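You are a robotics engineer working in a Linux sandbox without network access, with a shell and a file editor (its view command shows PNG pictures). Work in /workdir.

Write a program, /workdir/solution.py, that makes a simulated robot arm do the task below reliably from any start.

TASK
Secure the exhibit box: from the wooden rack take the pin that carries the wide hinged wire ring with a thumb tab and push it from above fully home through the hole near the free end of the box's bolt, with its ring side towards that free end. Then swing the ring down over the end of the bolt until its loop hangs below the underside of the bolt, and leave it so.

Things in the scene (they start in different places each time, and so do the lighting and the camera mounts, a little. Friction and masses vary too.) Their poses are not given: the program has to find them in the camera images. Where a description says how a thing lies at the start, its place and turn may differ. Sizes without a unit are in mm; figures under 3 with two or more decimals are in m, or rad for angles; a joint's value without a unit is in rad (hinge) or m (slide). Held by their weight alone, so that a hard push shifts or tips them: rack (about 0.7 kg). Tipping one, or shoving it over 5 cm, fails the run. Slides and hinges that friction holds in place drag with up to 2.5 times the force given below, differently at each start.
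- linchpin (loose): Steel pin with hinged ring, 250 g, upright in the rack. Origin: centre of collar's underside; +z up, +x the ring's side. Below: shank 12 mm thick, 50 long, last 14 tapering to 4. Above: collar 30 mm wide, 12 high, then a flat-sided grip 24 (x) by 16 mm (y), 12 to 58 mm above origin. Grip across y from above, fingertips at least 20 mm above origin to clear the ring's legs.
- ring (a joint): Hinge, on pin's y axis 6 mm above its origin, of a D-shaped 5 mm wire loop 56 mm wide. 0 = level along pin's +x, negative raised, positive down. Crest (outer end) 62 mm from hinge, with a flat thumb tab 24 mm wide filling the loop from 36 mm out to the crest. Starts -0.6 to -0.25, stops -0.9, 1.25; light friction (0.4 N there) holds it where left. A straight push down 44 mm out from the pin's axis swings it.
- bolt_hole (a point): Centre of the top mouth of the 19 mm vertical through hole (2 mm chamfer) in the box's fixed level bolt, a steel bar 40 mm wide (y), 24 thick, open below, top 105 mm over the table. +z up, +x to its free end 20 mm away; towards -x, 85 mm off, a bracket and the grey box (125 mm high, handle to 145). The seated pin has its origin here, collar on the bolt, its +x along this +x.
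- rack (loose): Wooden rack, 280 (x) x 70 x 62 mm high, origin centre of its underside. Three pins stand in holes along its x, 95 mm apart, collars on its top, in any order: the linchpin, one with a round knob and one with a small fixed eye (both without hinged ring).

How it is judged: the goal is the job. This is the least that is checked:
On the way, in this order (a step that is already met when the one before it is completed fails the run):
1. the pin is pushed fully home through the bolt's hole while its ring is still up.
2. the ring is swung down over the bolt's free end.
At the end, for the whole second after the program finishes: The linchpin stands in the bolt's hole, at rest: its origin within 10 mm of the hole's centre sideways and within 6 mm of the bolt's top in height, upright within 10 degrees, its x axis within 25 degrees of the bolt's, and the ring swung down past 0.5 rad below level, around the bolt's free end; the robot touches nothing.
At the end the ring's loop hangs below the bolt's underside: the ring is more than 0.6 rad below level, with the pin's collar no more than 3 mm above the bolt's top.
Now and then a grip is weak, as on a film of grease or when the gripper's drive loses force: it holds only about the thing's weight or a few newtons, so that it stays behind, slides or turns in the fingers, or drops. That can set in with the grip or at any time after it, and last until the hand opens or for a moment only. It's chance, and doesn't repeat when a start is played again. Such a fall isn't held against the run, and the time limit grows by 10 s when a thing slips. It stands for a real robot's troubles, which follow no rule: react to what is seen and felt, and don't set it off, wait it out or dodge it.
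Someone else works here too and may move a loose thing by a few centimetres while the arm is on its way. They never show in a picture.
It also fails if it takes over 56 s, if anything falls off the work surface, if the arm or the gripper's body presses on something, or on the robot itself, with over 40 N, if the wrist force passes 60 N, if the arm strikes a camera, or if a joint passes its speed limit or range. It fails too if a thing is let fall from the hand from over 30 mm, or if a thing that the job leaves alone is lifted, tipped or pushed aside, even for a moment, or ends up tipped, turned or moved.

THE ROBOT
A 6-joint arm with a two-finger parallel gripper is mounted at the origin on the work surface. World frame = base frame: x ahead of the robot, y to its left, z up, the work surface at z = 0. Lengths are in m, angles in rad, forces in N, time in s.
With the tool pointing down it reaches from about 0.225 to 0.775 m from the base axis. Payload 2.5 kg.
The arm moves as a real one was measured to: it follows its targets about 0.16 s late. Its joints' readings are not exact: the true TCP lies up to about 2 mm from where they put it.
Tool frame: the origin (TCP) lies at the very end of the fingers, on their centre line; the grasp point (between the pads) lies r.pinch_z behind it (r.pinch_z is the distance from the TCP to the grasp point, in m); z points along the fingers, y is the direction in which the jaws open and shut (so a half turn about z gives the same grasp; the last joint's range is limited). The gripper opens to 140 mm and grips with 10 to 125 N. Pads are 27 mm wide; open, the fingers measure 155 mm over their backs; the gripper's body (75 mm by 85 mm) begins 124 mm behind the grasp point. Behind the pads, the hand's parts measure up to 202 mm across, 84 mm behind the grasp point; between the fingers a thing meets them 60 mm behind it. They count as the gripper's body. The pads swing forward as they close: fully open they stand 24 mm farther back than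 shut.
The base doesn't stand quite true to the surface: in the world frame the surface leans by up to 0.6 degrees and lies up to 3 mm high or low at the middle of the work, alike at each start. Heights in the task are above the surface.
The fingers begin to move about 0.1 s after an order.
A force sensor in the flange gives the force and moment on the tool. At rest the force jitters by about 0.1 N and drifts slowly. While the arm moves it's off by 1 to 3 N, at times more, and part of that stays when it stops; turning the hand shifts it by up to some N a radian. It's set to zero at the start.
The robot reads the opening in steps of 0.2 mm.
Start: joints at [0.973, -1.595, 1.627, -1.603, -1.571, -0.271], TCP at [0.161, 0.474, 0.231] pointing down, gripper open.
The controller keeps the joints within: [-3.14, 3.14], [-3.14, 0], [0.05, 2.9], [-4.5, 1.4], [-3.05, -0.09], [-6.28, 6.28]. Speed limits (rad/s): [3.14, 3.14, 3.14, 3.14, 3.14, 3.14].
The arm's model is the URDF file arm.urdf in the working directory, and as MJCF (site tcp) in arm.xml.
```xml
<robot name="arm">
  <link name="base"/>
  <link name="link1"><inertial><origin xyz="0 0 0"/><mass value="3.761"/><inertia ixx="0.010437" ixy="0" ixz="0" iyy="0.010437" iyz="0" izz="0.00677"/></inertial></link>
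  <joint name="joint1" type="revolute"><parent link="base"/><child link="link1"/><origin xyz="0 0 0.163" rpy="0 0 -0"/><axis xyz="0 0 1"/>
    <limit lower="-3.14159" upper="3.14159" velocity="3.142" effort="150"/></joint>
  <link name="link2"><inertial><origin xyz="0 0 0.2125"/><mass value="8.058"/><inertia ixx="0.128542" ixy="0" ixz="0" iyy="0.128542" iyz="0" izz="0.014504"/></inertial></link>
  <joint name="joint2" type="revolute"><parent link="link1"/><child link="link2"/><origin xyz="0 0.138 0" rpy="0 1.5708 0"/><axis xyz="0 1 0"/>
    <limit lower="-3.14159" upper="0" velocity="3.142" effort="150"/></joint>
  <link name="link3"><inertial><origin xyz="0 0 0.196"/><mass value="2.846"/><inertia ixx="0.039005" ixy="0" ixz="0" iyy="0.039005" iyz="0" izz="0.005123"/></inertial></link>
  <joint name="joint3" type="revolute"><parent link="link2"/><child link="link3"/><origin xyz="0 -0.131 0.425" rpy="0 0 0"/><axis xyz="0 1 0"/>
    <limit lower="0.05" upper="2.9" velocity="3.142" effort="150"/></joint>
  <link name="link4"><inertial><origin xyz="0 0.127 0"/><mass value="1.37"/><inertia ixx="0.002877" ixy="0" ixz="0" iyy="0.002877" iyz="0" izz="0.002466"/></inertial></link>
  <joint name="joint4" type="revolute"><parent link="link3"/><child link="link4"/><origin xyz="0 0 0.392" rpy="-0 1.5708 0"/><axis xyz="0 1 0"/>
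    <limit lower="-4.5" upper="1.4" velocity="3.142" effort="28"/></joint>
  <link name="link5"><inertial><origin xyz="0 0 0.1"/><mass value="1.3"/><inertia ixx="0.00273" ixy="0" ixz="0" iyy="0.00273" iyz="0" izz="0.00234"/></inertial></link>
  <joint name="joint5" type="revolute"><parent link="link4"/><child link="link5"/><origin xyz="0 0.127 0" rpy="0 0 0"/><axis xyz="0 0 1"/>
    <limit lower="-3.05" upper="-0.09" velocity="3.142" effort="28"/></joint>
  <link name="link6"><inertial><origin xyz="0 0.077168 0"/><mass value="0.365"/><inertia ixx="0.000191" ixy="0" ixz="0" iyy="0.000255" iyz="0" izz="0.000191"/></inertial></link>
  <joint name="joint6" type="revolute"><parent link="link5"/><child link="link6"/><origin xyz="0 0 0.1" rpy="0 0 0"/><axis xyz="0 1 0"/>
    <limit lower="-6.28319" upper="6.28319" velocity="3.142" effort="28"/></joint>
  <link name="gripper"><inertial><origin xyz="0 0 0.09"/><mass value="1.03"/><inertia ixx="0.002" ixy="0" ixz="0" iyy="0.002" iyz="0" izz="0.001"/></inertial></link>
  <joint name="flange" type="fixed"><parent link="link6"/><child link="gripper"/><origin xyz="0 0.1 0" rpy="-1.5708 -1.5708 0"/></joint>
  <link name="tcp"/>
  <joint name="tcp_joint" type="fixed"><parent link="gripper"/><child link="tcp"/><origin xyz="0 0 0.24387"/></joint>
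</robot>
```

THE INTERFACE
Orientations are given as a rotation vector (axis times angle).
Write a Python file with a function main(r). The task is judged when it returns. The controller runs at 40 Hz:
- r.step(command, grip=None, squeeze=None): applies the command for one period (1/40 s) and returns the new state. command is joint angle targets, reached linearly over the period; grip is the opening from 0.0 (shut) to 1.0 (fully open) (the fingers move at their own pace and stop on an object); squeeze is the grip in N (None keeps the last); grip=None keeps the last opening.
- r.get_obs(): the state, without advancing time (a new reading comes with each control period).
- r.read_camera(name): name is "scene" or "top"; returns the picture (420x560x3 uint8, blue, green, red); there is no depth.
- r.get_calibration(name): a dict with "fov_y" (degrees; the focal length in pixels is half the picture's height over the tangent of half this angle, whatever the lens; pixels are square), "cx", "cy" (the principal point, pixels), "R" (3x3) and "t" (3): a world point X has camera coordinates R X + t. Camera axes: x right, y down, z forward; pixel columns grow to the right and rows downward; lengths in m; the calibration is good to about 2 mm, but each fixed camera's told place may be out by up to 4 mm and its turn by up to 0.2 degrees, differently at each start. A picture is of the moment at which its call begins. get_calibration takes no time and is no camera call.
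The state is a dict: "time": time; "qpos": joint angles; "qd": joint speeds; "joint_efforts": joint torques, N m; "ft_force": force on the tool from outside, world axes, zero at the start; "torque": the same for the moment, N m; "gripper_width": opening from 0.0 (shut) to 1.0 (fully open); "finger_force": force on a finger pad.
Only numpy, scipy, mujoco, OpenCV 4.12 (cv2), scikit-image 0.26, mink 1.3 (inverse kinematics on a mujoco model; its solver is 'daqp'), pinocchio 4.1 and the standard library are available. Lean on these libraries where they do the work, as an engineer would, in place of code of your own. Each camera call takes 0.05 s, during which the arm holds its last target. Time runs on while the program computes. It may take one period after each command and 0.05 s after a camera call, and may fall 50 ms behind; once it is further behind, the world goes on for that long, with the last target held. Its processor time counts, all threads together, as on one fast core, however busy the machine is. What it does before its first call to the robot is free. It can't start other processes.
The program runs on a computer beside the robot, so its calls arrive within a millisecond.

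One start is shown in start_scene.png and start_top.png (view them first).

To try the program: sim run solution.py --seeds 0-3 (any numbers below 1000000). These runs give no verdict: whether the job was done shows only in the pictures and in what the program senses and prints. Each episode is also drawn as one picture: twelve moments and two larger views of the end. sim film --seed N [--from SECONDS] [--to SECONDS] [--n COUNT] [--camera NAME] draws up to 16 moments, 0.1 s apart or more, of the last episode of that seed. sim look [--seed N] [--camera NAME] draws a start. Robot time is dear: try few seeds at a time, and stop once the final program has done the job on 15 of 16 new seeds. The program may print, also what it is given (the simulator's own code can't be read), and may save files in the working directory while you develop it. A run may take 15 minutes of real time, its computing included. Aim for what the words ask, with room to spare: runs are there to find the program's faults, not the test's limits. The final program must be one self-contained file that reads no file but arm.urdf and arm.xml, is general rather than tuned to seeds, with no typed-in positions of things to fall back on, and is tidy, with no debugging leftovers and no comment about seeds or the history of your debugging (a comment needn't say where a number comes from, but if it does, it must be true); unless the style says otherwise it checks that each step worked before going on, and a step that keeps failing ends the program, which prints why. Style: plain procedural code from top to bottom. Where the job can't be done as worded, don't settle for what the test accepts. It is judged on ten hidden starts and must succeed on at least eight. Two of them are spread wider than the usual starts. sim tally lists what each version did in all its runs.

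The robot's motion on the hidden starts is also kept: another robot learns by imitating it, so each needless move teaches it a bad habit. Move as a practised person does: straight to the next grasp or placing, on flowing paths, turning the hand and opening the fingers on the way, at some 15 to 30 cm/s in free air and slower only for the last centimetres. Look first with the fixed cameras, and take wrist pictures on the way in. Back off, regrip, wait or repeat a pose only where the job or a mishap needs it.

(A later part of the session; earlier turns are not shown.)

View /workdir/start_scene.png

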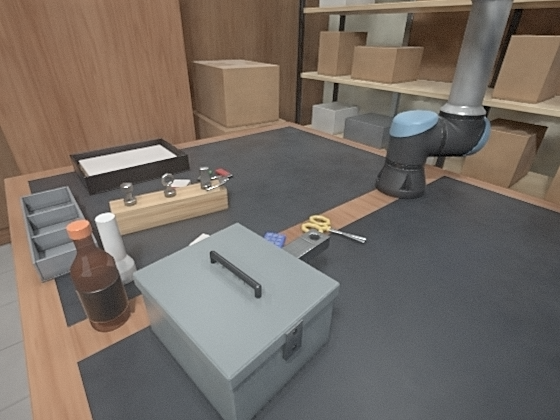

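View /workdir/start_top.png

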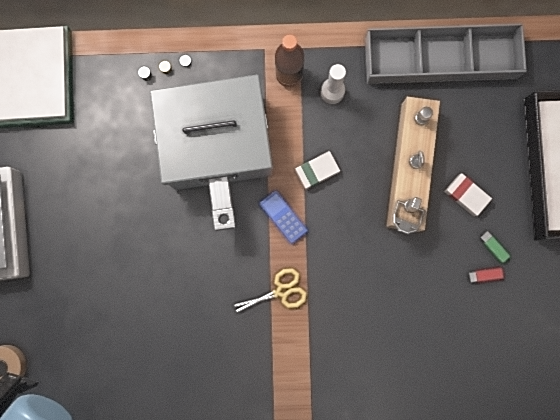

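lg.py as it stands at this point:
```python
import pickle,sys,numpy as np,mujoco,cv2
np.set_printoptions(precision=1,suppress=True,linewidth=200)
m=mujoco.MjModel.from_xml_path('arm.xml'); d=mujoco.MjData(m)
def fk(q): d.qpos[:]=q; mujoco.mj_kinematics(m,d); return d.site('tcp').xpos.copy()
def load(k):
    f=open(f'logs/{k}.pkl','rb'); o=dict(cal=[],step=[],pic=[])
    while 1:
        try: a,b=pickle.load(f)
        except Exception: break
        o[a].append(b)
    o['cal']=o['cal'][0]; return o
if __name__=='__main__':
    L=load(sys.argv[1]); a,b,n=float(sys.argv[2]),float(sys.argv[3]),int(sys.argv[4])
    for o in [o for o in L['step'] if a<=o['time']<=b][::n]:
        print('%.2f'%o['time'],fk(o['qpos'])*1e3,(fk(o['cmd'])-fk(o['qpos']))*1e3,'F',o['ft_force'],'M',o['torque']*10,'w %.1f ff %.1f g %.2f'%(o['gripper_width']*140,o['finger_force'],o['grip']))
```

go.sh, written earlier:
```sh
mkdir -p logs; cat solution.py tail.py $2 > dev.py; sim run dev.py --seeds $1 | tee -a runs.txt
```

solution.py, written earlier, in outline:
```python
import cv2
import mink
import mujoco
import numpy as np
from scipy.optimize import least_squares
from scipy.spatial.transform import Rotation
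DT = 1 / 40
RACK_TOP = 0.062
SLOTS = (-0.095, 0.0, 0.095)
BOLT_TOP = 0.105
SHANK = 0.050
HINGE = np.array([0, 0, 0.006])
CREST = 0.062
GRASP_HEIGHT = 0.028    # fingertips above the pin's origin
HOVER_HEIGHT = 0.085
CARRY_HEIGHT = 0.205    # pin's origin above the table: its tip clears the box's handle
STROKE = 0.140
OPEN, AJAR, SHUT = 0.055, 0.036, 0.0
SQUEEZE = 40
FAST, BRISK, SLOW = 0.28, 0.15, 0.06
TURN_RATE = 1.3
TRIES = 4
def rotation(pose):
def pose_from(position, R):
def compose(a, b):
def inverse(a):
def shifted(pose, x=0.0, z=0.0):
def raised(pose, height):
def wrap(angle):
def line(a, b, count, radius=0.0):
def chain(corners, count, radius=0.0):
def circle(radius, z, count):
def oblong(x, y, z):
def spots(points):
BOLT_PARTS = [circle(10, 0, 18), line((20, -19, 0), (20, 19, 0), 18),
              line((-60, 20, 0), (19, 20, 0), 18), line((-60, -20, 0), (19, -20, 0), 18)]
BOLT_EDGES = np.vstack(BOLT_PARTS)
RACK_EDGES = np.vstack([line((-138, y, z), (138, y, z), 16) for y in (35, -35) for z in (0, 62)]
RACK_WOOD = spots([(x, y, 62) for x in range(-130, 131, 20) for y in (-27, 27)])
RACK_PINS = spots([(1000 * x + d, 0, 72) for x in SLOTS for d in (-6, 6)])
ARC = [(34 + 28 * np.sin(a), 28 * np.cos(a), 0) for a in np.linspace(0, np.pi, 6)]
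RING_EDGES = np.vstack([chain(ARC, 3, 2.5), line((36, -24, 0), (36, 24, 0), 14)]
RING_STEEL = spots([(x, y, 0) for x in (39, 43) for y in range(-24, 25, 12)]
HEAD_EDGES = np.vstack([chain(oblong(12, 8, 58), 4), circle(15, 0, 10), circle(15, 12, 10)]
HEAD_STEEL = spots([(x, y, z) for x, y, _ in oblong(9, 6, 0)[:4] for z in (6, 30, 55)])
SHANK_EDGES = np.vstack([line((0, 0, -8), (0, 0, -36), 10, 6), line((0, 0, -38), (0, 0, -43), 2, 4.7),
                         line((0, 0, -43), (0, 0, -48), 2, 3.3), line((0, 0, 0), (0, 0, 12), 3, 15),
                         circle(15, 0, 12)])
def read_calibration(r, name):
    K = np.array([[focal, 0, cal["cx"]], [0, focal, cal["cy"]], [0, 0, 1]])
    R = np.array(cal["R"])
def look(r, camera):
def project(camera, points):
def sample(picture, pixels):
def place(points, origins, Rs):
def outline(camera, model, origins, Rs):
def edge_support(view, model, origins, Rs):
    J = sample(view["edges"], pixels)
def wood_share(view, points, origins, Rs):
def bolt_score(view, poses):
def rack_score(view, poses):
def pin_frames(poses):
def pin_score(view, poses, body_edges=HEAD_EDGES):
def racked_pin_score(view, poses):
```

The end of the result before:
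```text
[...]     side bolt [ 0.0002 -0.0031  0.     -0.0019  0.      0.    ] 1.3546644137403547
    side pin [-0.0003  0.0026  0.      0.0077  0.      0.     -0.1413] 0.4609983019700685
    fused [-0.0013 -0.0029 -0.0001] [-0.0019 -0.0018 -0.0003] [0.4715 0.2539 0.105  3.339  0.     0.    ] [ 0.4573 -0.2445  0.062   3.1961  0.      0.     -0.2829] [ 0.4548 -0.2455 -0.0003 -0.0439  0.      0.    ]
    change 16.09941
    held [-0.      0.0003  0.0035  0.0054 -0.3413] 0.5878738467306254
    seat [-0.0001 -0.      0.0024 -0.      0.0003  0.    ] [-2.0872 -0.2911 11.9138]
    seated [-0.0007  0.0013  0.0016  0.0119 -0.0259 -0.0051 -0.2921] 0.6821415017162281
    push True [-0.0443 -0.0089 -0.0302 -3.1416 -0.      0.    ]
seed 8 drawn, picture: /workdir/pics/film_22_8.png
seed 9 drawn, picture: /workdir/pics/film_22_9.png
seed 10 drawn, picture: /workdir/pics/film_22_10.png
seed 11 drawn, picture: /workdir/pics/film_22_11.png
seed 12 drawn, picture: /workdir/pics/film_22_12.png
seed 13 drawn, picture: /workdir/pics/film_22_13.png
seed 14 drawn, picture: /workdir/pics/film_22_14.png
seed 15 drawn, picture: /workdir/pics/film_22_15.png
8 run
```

```bash
cd /workdir; cat > ov.py <<'E'
import lg,sys,cv2,numpy as np,vz
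rows=[]
for k in sys.argv[1:]:
    L=lg.load(k); P=[p for p in L['pic'] if p[0]=='scene']; c=lg.fk(P[2][1]['qpos'])-[0,0,.07]; e=lg.fk(P[-2][1]['qpos'])-[-.03,0,.05]
    rows.append(np.hstack([vz.crop(P[i][2],vz.proj(L['cal']['scene'],x),35,3) for i,x in ((0,c),(2,c),(-3,e),(-1,e))]))
    S=[o for o in L['step'] if 12<o['gripper_width']*140<17 and o['grip']==0]; print(k,np.percentile([o['finger_force'] for o in S],[0,5,50]))
cv2.imwrite('t.png',np.vstack([np.hstack(rows[i:i+2]) for i in range(0,len(rows),2)]))
E
python ov.py 90592 87261 82420 7230 13900 70912 84528 91902; sim tally
```

View /workdir/t.png

```text
90592 [ 0.  39.5 39.5]
87261 [ 0.  39.7 39.7]
82420 [ 0.  39.6 39.6]
7230 [ 0.  40.4 40.5]
13900 [ 0.  38.9 38.9]
70912 [ 0.  39.1 39.2]
84528 [ 0.  38.9 38.9]
91902 [ 0.  39.6 39.6]
version 1, cap.py: 8 runs, on seeds 0-7; peak wrist force 0 N, highest fall 0 mm, largest shift of a thing to be left alone 0 mm
version 2, dev.py: 2 runs, on seeds 0-1; peak wrist force 62 N, highest fall 0 mm, largest shift of a thing to be left alone 6 mm
version 3, dev.py: 4 runs, on seeds 1-4; peak wrist force 48 N, highest fall 0 mm, largest shift of a thing to be left alone 6 mm
version 4, dev.py: 8 runs, on seeds 8-15; peak wrist force 14 N, highest fall 0 mm, largest shift of a thing to be left alone 0 mm
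The program as it stands hasn't run.
```

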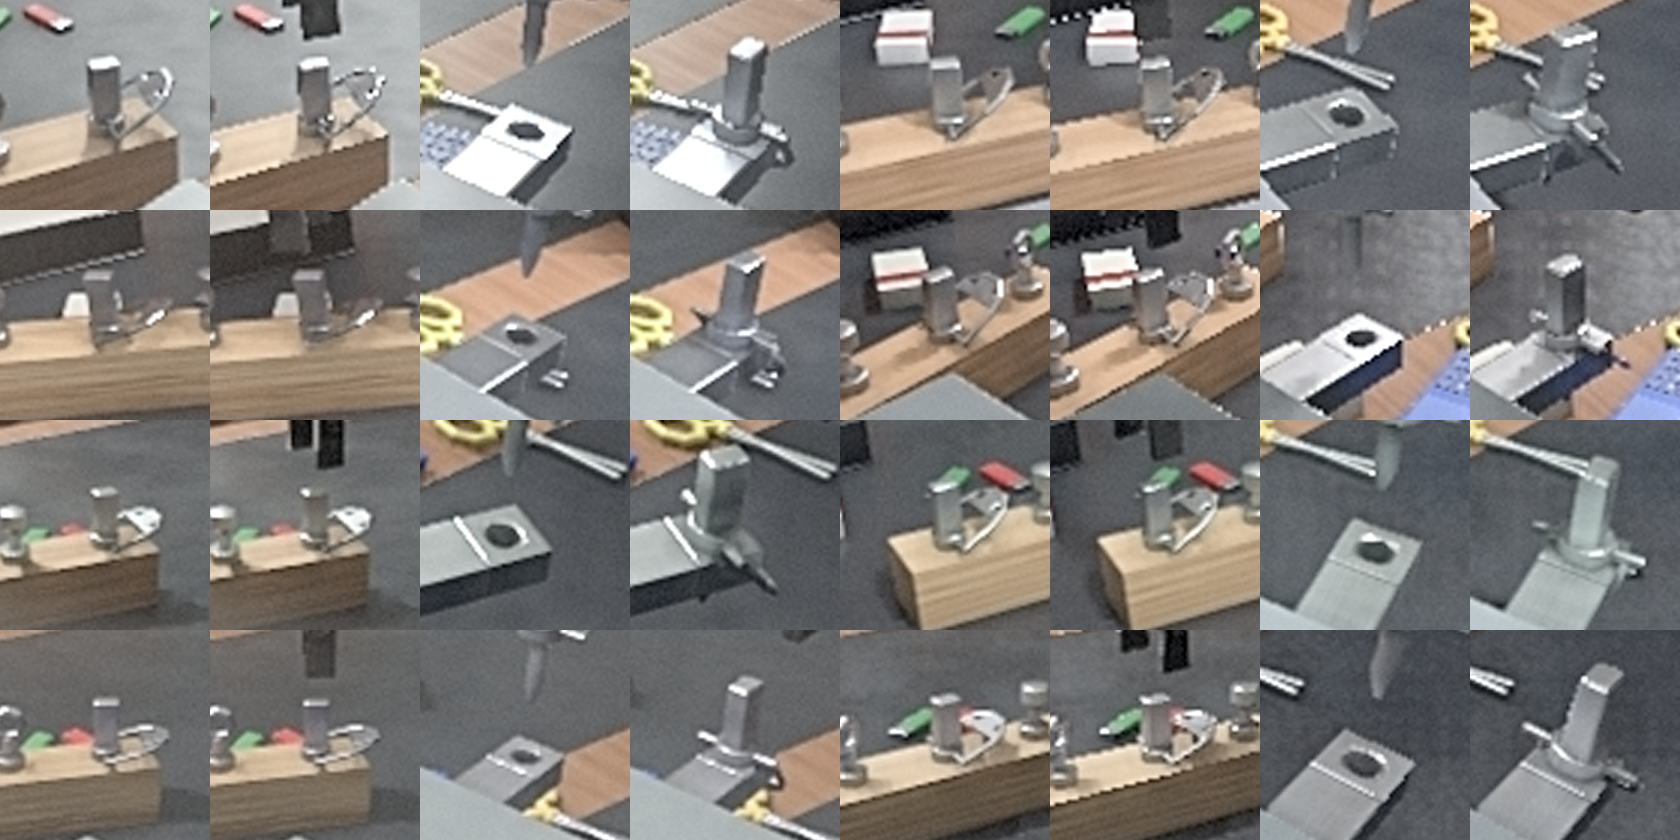

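```bash
cd /workdir; python lg.py 12267 5.4 7.2 3; cat > drop.py <<'E'

_step=_R.step
def _s(s,c,grip=None,squeeze=None):
    o=s.r.get_obs()
    if not hasattr(s,'t0') and grip==0 and 12<o['gripper_width']*140<17 and o['finger_force']>20:
        s.t0=o['time']+0.9+(abs(s.r.get_calibration('top')['t'][1])*1e7%100)/100*1.6; print('DROP at',s.t0)
    if hasattr(s,'t0') and s.t0<o['time']<s.t0+.35: grip=.125
    return _step(s,c,grip,squeeze)
_R.step=_s
E
sh go.sh 16-21 drop.py | grep -v -e fits -e side -e fused
```

```text
5.40 [ 517.8 -156.3  105.9] [ -0.1   0.  -11.1] F [-6.3 -0.4  0.3] M [-0.   0.3 -0.3] w 55.9 ff 0.0 g 0.40
5.47 [ 517.8 -156.3  100.2] [-0.   0.  -8.8] F [-6.3  0.3 -0.2] M [ 0.   0.2 -0.3] w 55.9 ff 0.0 g 0.40
5.55 [ 517.7 -156.3   95.5] [ 0.  -0.  -5.4] F [-5.8  0.2  0.1] M [ 0.   0.3 -0.2] w 55.9 ff 0.0 g 0.40
5.62 [ 517.7 -156.3   92.5] [ 0.  -0.  -2.5] F [-6.7  0.4  0.1] M [-0.   0.4 -0.3] w 55.9 ff 0.0 g 0.40
5.70 [ 517.7 -156.3   91. ] [ 0.1 -0.  -1. ] F [-6.3  0.2  0. ] M [ 0.1  0.2 -0.4] w 55.9 ff 0.0 g 0.40
5.78 [ 517.7 -156.3   90.4] [ 0.  -0.  -0.4] F [-6.5  0.5  0.5] M [-0.1  0.3 -0.4] w 55.9 ff 0.0 g 0.40
5.85 [ 517.8 -156.3   90.1] [ 0.  -0.  -0.1] F [-6.3  0.2  0.5] M [-0.1  0.2 -0.3] w 55.9 ff 0.0 g 0.00
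5.92 [ 517.8 -156.3   90.1] [ 0.  -0.  -0.1] F [-6.4  0.2  0.2] M [-0.   0.4 -0.3] w 52.0 ff 0.0 g 0.00
6.00 [ 517.8 -156.3   90. ] [ 0.  0. -0.] F [-6.5 -8.6  2.5] M [-17.6  -1.5  -0.5] w 33.6 ff 0.9 g 0.00
6.08 [ 517.8 -156.7   90.2] [-0.1  0.4 -0.2] F [-4.1 -1.8 -2.4] M [-12.9  -5.   -0.3] w 15.3 ff 16.7 g 0.00
6.15 [ 517.8 -156.4   90.2] [-0.1  0.1 -0.2] F [-6.5 -0.2  2. ] M [-1.5  1.3 -0.4] w 14.4 ff 43.7 g 0.00
6.22 [ 517.8 -156.4   90.2] [-0.1  0.1 -0.2] F [-6.2 -0.1  1.9] M [-1.4  1.4 -0.2] w 14.4 ff 43.7 g 0.00
6.30 [ 517.8 -156.4   90.2] [-0.1  0.1 -0.2] F [-6.3 -0.4  1.8] M [-1.5  1.4 -0.2] w 14.4 ff 43.7 g 0.00
6.38 [ 517.8 -156.4   90.2] [-0.1  0.1 -0.2] F [-6.6 -0.   2.1] M [-1.7  1.2 -0.4] w 14.4 ff 43.7 g 0.00
6.45 [ 517.8 -156.4   90.2] [-0.1  0.1 -0.2] F [-6.5 -0.4  1.9] M [-1.4  1.3 -0.3] w 14.4 ff 43.7 g 0.00
6.53 [ 517.8 -156.4   90.2] [-0.1  0.1 -0.2] F [-6.3 -0.6  1.8] M [-1.7  1.3 -0.2] w 14.4 ff 43.7 g 0.00
6.70 [ 517.8 -156.4   90.2] [-0.1  0.1 -0.1] F [-6.4 -0.3  1.8] M [-1.5  1.3 -0.4] w 14.4 ff 43.7 g 0.00
6.78 [ 517.8 -156.4   90.2] [-0.1  0.1  1.3] F [-5.9 -0.4  0.4] M [-2.1 -0.4 -0.3] w 14.4 ff 43.5 g 0.00
6.85 [ 517.6 -156.2   90.5] [ 0.2 -0.1  5.5] F [-6.2  0.7 -3.7] M [ 0.1  0.4 -0.2] w 14.4 ff 43.1 g 0.00
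6.92 [ 517.4 -156.1   92.7] [ 0.3 -0.2 10.9] F [-6.2  0.6 -4.1] M [-0.   0.2 -0.3] w 14.4 ff 43.1 g 0.00
7.00 [ 517.4 -156.1   97.5] [ 0.3 -0.2 15. ] F [-6.1  0.1 -4.1] M [ 0.1  0.2 -0.3] w 14.4 ff 43.1 g 0.00
7.08 [ 517.5 -156.2  104.6] [ 0.2 -0.1 16.9] F [-6.5  0.5 -3.1] M [ 0.   0.3 -0.4] w 14.4 ff 43.1 g 0.00
7.15 [ 517.6 -156.2  112.8] [ 0.1 -0.1 17.7] F [-6.2  1.3 -3.5] M [-0.1  0.3 -0.3] w 14.4 ff 43.1 g 0.00
seed 16: ran (11.86 s, 0.11 s of it while the program computed)
  peaks (forces smoothed over 0.04 s; joint_speed as a share of its limit): {'wrist_N': 6.67, 'joint_speed': 0.26}
  printed:
    LOG 12846
    change 2.0328808
    DROP at 7.207352690088749
    LOST 7.7083 [ 0.5642 -0.0642  0.2319 -0.0087 -0.     -0.    ]
    Gave up: lost
seed 17: ran (8.93 s, 0.13 s of it while the program computed)
  peaks (forces smoothed over 0.04 s; joint_speed as a share of its limit): {'wrist_N': 5.77, 'joint_speed': 0.44}
  printed:
    LOG 85883
    change 3.424832
    DROP at 7.076904931741954
    held [ 0.0043  0.0003  0.0007 -0.0077 -0.5169] 0.4062523567114996
    seat [-0.0017 -0.0003  0.0693 -0.     -0.003   0.    ] [-0.1288 -0.5186 -0.5127]
    Gave up: not in
seed 18: ran (11.33 s, 0.13 s of it while the program computed)
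  peaks (forces smoothed over 0.04 s; joint_speed as a share of its limit): {'wrist_N': 6.55, 'joint_speed': 0.53}
  printed:
    LOG 95623
    change 7.978126
    DROP at 6.167053052860499
    LOST 6.6833 [0.4926 0.0297 0.2327 3.0022 0.0001 0.    ]
    Gave up: lost
seed 19: ran (10.14 s, 0.12 s of it while the program computed)
  peaks (forces smoothed over 0.04 s; joint_speed as a share of its limit): {'wrist_N': 6.02, 'joint_speed': 0.31}
  printed:
    LOG 96537
    change 8.858463
    DROP at 6.186284843277932
    LOST 6.6917 [ 0.5227  0.1585  0.2327 -0.2721 -0.0003  0.0002]
    Gave up: lost
seed 20: ran (9.22 s, 0.12 s of it while the program computed)
  peaks (forces smoothed over 0.04 s; joint_speed as a share of its limit): {'wrist_N': 4.02, 'joint_speed': 0.24}
  printed:
    LOG 82865
    change 10.162036
    DROP at 7.370503366455436
    held [ 0.007  -0.0001  0.0023  0.0016 -0.5439] 0.005617379762460021
    held wide [-0.0053  0.0001 -0.0255 -0.0035 -0.4958] 0.07867913331220114
    seat [ 0.0003 -0.0009  0.0867  0.0014  0.0001  0.0001] [0. 0. 0.]
    Gave up: not in
seed 21: ran (10.37 s, 0.12 s of it while the program computed)
  peaks (forces smoothed over 0.04 s; joint_speed as a share of its limit): {'wrist_N': 6.49, 'joint_speed': 0.25}
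  printed:
    LOG 39141
    change 7.7496285
    DROP at 6.441703204676509
    LOST 6.95 [ 0.4252  0.0893  0.2339  0.1018 -0.0001 -0.    ]
    Gave up: lost
seed 16 drawn, picture: /workdir/pics/film_28_16.png
seed 17 drawn, picture: /workdir/pics/film_28_17.png
seed 18 drawn, picture: /workdir/pics/film_28_18.png
seed 19 drawn, picture: /workdir/pics/film_28_19.png
seed 20 drawn, picture: /workdir/pics/film_28_20.png
seed 21 drawn, picture: /workdir/pics/film_28_21.png
6 run
```

```bash
cd /workdir; python -c "
import cv2,numpy as np
I=[cv2.imread(f'pics/film_28_{s}.png')[675:] for s in range(16,22)]
I=[np.hstack([i[100:330,100:480],i[130:360,680:1060]]) for i in I]
cv2.imwrite('t.png',cv2.resize(np.vstack([np.hstack(I[k:k+2]) for k in (0,2,4)]),None,fx=1.3,fy=1.3,interpolation=cv2.INTER_CUBIC))"; sim tally | tail -2
```

View /workdir/t.png

```text
version 5, dev.py: 6 runs, on seeds 16-21; peak wrist force 7 N, highest fall 134 mm, largest shift of a thing to be left alone 4 mm
The program as it stands hasn't run.
```

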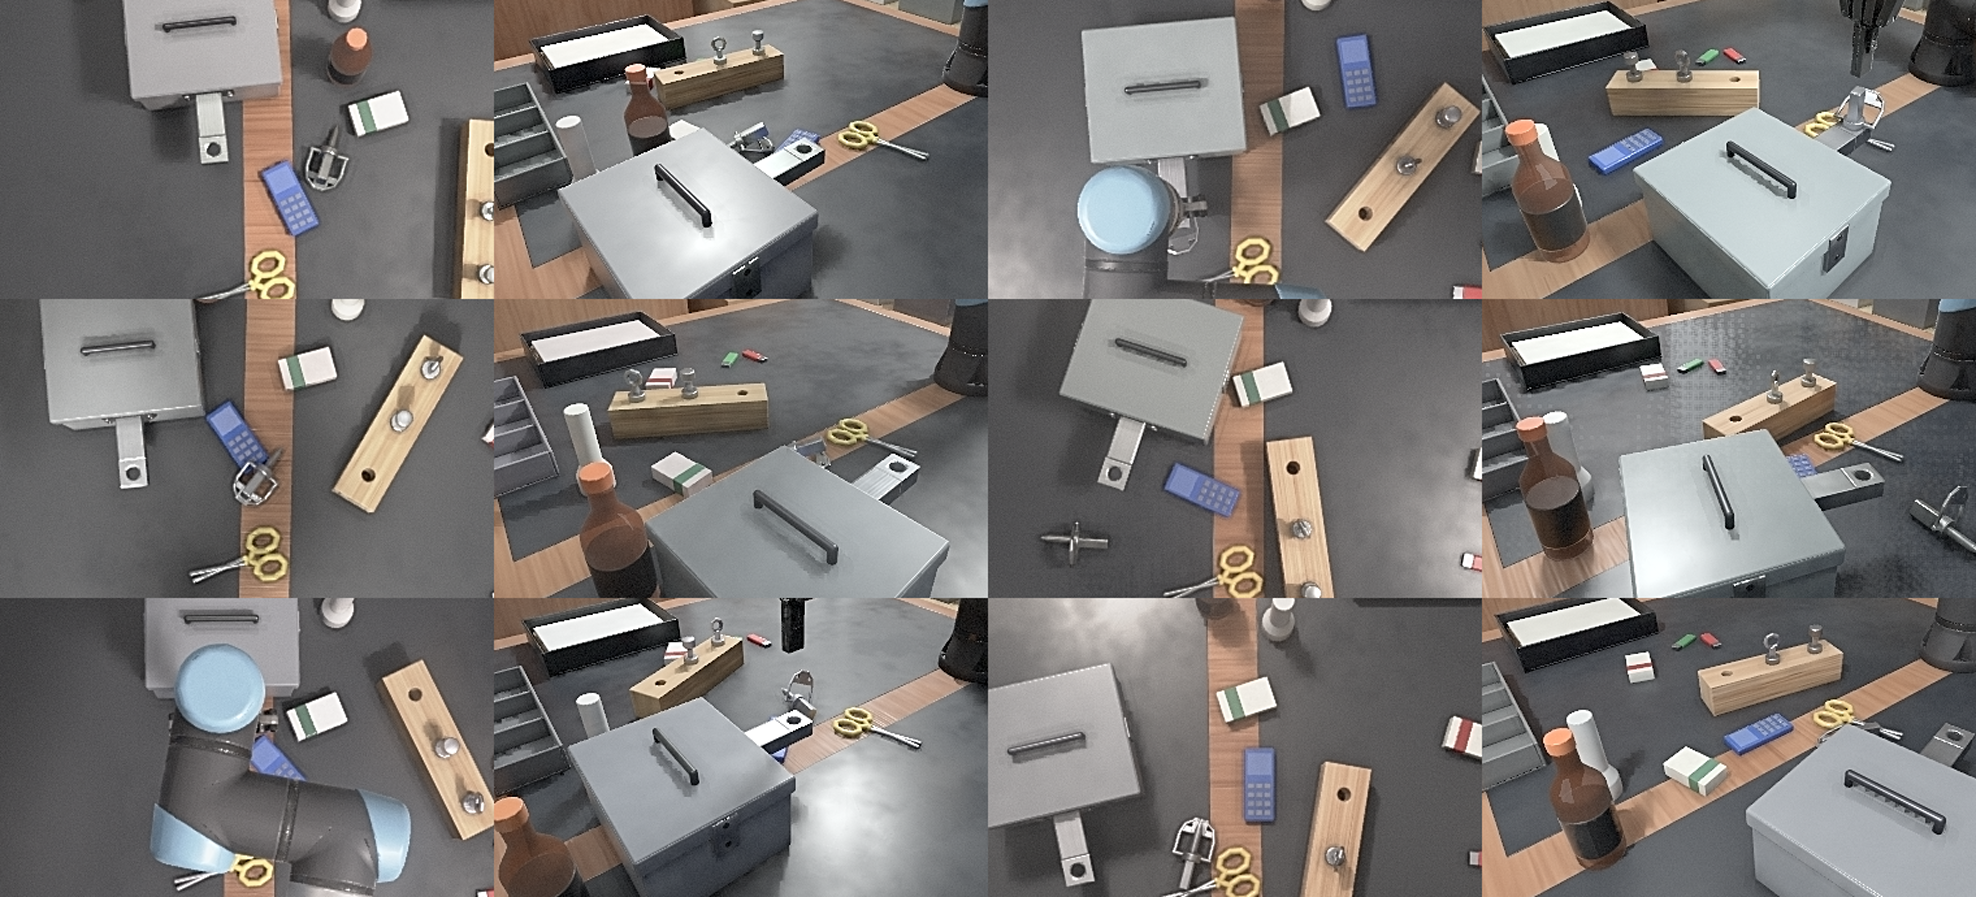

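```bash
cd /workdir; cat > off.py <<'E'
import lg,io,contextlib,time
import solution as S
from solution import *
np.set_printoptions(precision=3,suppress=True,linewidth=200)
class Fake:
    def __init__(s,k): s.L=lg.load(k); s.P={n:[p[2] for p in s.L['pic'] if p[0]==n] for n in('top','scene')}; s.i=0
    def get_calibration(s,n): return s.L['cal'][n]
    def read_camera(s,n): return s.P[n][s.i]
def start(k):
    r=Fake(k); cams=read_calibration(r,'top'),read_calibration(r,'scene')
    with contextlib.redirect_stdout(io.StringIO()): out=survey(r,cams)
    return r,cams,out
KEYS='90592 87261 82420 7230 13900 70912 84528 91902 12846 85883 95623 96537 82865 39141'.split()
E
cat > t1.py <<'E'
from off import *
def carried(pose, about, shifts):
    poses = np.tile(pose, (len(shifts), 1))
    arm = Rotation.from_rotvec(np.outer(shifts[:, 2], [0, 0, 1])).apply(pose[:3] - about[:3])
    poses[:, :2] = about[:2] + arm[:, :2] + shifts[:, :2]
    poses[:, 3] += shifts[:, 2]
    return poses
def rack_edges(view,poses): return edge_support(view, RACK_EDGES, poses[:, :3], rotation(poses)).mean(1)
def track(top,scene,rack,pin):
    def score(shifts):
        pins, racks = carried(pin, pin, shifts), carried(rack, pin, shifts)
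        return 2*pin_score(scene,pins)+pin_score(top,pins)+rack_edges(scene,racks)+rack_edges(top,racks)
    steps=np.arange(-.06,.061,.003)
    shifts=np.stack(np.meshgrid(steps,steps,[0]),-1)[:,:,0]
    resp=pin_score(scene,carried(pin,pin,shifts.reshape(-1,3))).reshape(len(steps),-1)
    starts=[]
    for sh in shifts[strongest_peaks(resp,12,3)]:
        tr=sh+np.outer(np.arange(-.3,.31,.03),[0,0,1]); starts.append(best_fit(zip(tr,score(tr))))
    starts.sort(key=lambda f:-f[1])
    sh,f=best_fit(refine(score,s,[.005,.005,.04],7,40) for s,_ in starts[:4])
    return carried(rack,pin,sh[None])[0],carried(pin,pin,sh[None])[0],f
rng=np.random.default_rng(0)
for k in KEYS:
    r,cams,(bolt,rack,pin,first)=start(k); r.i=2
    top,sc=look(r,cams[0]),look(r,cams[1])
    print(k,np.array([pin_score(v,pin[None])[0] for v in (first,sc)]+[rack_edges(v,rack[None])[0] for v in (first,sc,top)]+[pin_score(top,pin[None])[0]]))
    for i in range(4):
        sh=rng.uniform(-1,1,(1,3))*[.04,.04,.2]; t=time.process_time()
        p0=carried(pin,pin,sh)[0]; r0=carried(rack,pin,sh)[0]
        rk,p,f=track(top,sc,r0,p0); print('    ',np.array([pin_score(sc,p0[None])[0],rack_edges(sc,r0[None])[0]]),(p-pin)[[0,1,3]],'%.2f %.2fs'%(f,time.process_time()-t))
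print('ring')
for k in KEYS[:8]:
    r,cams,(bolt,rack,pin,first)=start(k)
    for r.i in (-2,-1):
        sc=look(r,cams[1])
        p,f=refine(lambda p:edge_support(sc,HEAD_EDGES,*pin_frames(p)[0]).mean(1),np.r_[bolt,0],[.004,.004,.002,.1,0,0,0])
        P=np.tile(p,(22,1)); P[:,6]=np.arange(-.9,1.25,.1)
        print(k,(p-np.r_[bolt,0])[:4],'%.2f'%f,(edge_support(sc,RING_EDGES,*pin_frames(P)[1]).mean(1)*100).astype(int))
E
python t1.py
```

```text
90592 [ 0.399  0.382  0.534  0.507  0.643 -0.015]
     [0.03  0.085] [ 0.     0.    -0.007] 1.92 0.09s
     [0.003 0.053] [ 0.     0.001 -0.006] 1.92 0.08s
     [0.155 0.155] [ 0.001  0.    -0.008] 1.92 0.08s
     [-0.009  0.126] [ 0.     0.001 -0.007] 1.92 0.09s
87261 [0.374 0.334 0.792 0.73  0.353 0.002]
     [0.115 0.309] [-0.    -0.001 -0.001] 1.77 0.08s
     [-0.074  0.077] [-0.    -0.001  0.004] 1.77 0.07s
     [0.044 0.295] [-0.    -0.     0.003] 1.77 0.07s
     [-0.026  0.254] [-0.    -0.001  0.003] 1.77 0.07s
82420 [0.327 0.318 0.688 0.671 0.536 0.176]
     [-0.058  0.221] [0.    0.001 0.014] 2.07 0.08s
     [-0.028  0.081] [0.    0.001 0.008] 2.07 0.08s
     [-0.062  0.346] [0.001 0.    0.013] 2.07 0.09s
     [0.05 0.2 ] [0.    0.001 0.01 ] 2.07 0.08s
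7230 [ 0.331  0.323  0.671  0.671  0.738 -0.051]
     [0.014 0.056] [ 0.    -0.001  0.001] 2.03 0.08s
     [-0.015  0.141] [ 0.    -0.001  0.001] 2.03 0.07s
     [-0.041  0.382] [ 0.    -0.001 -0.002] 2.03 0.08s
     [0.027 0.126] [ 0.    -0.001  0.002] 2.02 0.09s
13900 [0.522 0.489 0.522 0.515 0.901 0.526]
     [0.009 0.106] [-0.001 -0.    -0.   ] 2.95 0.08s
     [-0.036  0.275] [-0.    -0.001  0.001] 2.94 0.07s
     [-0.04   0.206] [-0.    -0.001 -0.001] 2.94 0.07s
     [-0.029  0.163] [-0.    -0.    -0.002] 2.94 0.07s
70912 [0.323 0.291 1.035 1.025 0.686 0.115]
     [0.029 0.458] [-0.    -0.001 -0.005] 2.41 0.07s
     [-0.014  0.167] [-0.    -0.001 -0.005] 2.42 0.07s
     [0.102 0.117] [-0.    -0.    -0.002] 2.41 0.08s
     [-0.012  0.37 ] [-0.    -0.    -0.002] 2.41 0.08s
84528 [0.278 0.259 0.751 0.764 0.844 0.613]
     [-0.031  0.188] [-0.  0. -0.] 2.74 0.08s
     [0.05  0.225] [0. 0. 0.] 2.73 0.08s
     [0.015 0.175] [-0.    -0.     0.001] 2.73 0.07s
     [0.287 0.369] [ 0.    -0.    -0.001] 2.73 0.07s
91902 [0.304 0.285 0.789 0.676 0.686 0.233]
     [0.102 0.221] [ 0.    -0.001 -0.003] 2.21 0.08s
     [0.054 0.199] [ 0.    -0.001 -0.002] 2.21 0.09s
     [-0.106  0.144] [ 0.    -0.001  0.001] 2.21 0.07s
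     [-0.005  0.186] [ 0.    -0.    -0.003] 2.21 0.07s
12846 [0.187 0.163 0.721 0.719 0.759 0.3  ]
     [0.079 0.248] [-0.     0.    -0.002] 2.12 0.08s
     [0.041 0.267] [-0.     0.    -0.002] 2.12 0.08s
     [-0.054  0.199] [-0.     0.001  0.   ] 2.12 0.08s
     [0.062 0.265] [-0.     0.001  0.001] 2.12 0.07s
85883 [0.222 0.194 0.647 0.635 0.72  0.196]
     [0.03  0.442] [ 0.    -0.    -0.008] 1.97 0.08s
     [-0.007  0.194] [ 0.    -0.    -0.006] 1.97 0.08s
     [-0.075  0.138] [ 0.001  0.    -0.01 ] 1.96 0.09s
     [0.02  0.233] [ 0.    -0.    -0.006] 1.97 0.08s
95623 [0.299 0.212 0.522 0.469 0.673 0.018]
     [0.023 0.199] [ 0.     0.    -0.008] 1.62 0.09s
     [-0.122  0.234] [-0.     0.    -0.005] 1.62 0.10s
     [-0.084  0.322] [-0.     0.    -0.006] 1.62 0.08s
     [0.01  0.293] [ 0.     0.001 -0.007] 1.62 0.08s
96537 [ 0.405  0.36   0.939  0.93   0.273 -0.065]
     [0.003 0.117] [-0.     0.    -0.001] 1.88 0.08s
     [-0.014  0.21 ] [-0.     0.001  0.002] 1.88 0.10s
     [-0.018  0.063] [-0.     0.001 -0.003] 1.88 0.07s
     [0.049 0.111] [-0.     0.001  0.   ] 1.88 0.07s
82865 [0.336 0.339 0.847 0.841 0.754 0.122]
     [0.004 0.337] [ 0.001 -0.001 -0.009] 2.42 0.10s
     [0.011 0.102] [ 0.    -0.001 -0.008] 2.42 0.10s
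     [-0.041  0.091] [ 0.001 -0.001 -0.009] 2.42 0.09s
     [0.02  0.194] [ 0.001 -0.001 -0.005] 2.42 0.09s
39141 [0.342 0.329 0.937 0.913 0.643 0.215]
     [-0.023  0.173] [ 0.    -0.    -0.002] 2.43 0.07s
     [0.14  0.214] [ 0. -0.  0.] 2.43 0.07s
     [-0.001  0.22 ] [ 0.    -0.    -0.002] 2.43 0.08s
     [-0.03   0.192] [ 0.    -0.    -0.001] 2.43 0.07s
ring
90592 [0.004 0.002 0.002 0.112] 0.50 [25 33 43 53 48 46 33 29 32 27  9  4  4  8 13 29 26  9 13 13 10  7]
90592 [0.003 0.001 0.001 0.105] 0.59 [ 2  3  5  7  2  3  5  5  2  0 -6 -6  0  8 11 30 21 10 23 16  4  0]
87261 [ 0.001 -0.    -0.002  0.163] 0.26 [24 27 32 34 40 45 38 23 19 13 11  0  7  9  4 -3  8 20 14 10  8  7]
87261 [ 0.003  0.001 -0.     0.198] 0.28 [ 3  2  1  1  2  6  9  4  2  1  5  0  6 12 12 12 23 35 32 24 10  8]
82420 [-0.     0.    -0.003  0.197] 0.31 [13 15 21 28 32 29 27 24 26 23 10  4  8  2  3 11 13  4 -2  1 -1 -5]
82420 [-0.001 -0.    -0.002  0.045] 0.45 [12 13 11  6  3  3 -2 -6 -9 -6 -3  2 10 15 16 22 30 23 15 13 10  2]
7230 [0.001 0.001 0.    0.154] 0.40 [20 24 26 31 35 35 21  8 11 18 12  5  5  1  0  7 11  5  4 11 10  5]
7230 [ 0.004 -0.001 -0.002  0.097] 0.46 [10  7  4 10 11  9  5  1  3  4 10 12 12 16  5  0 26 29  8  0 -5 -2]
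13900 [ 0.001  0.001 -0.001  0.054] 0.38 [22 20 24 30 38 61 71 50 25 14  8  5  0  1  0  3  1 -4  1  7  7 -2]
13900 [ 0.002  0.002 -0.     0.043] 0.43 [ 9 11 14 16 14 16 10  6  5  5  6  3  1  2 11 13 12 13 35 28 13  1]
70912 [ 0.001 -0.001 -0.002  0.212] 0.46 [15 17 20 24 27 20 23 18 17 16  8  6  4  3 -7  4 32 10  2  0  4  6]
70912 [-0.     0.001 -0.001 -0.069] 0.42 [-4 -4 -2 -2 -1 -3 -4 -6 -6 -4 -6 -7 -5 -2  1  3  7 -6  6  1  3 -5]
84528 [ 0.002  0.001 -0.002  0.129] 0.31 [11 12 16 16 21 33 37 27 18 28 25 12  7 27 34 39 24 20 17 13 10  8]
84528 [-0.005 -0.    -0.001 -0.082] 0.47 [18 17 15 19 19 19 17 18 17 15 11  6  7 12 30 45 52 38 31 26  9  4]
91902 [0.001 0.002 0.001 0.023] 0.44 [27 32 40 51 62 70 61 42 34 29 20  8  1  1 -3 14 23 13 10 13 14  4]
91902 [-0.002  0.    -0.001  0.03 ] 0.53 [ 7  7  9  9  6  6  2  0  0  0 -3 -4 -6 -2 12 29 19 20 12 11 11  4]
```

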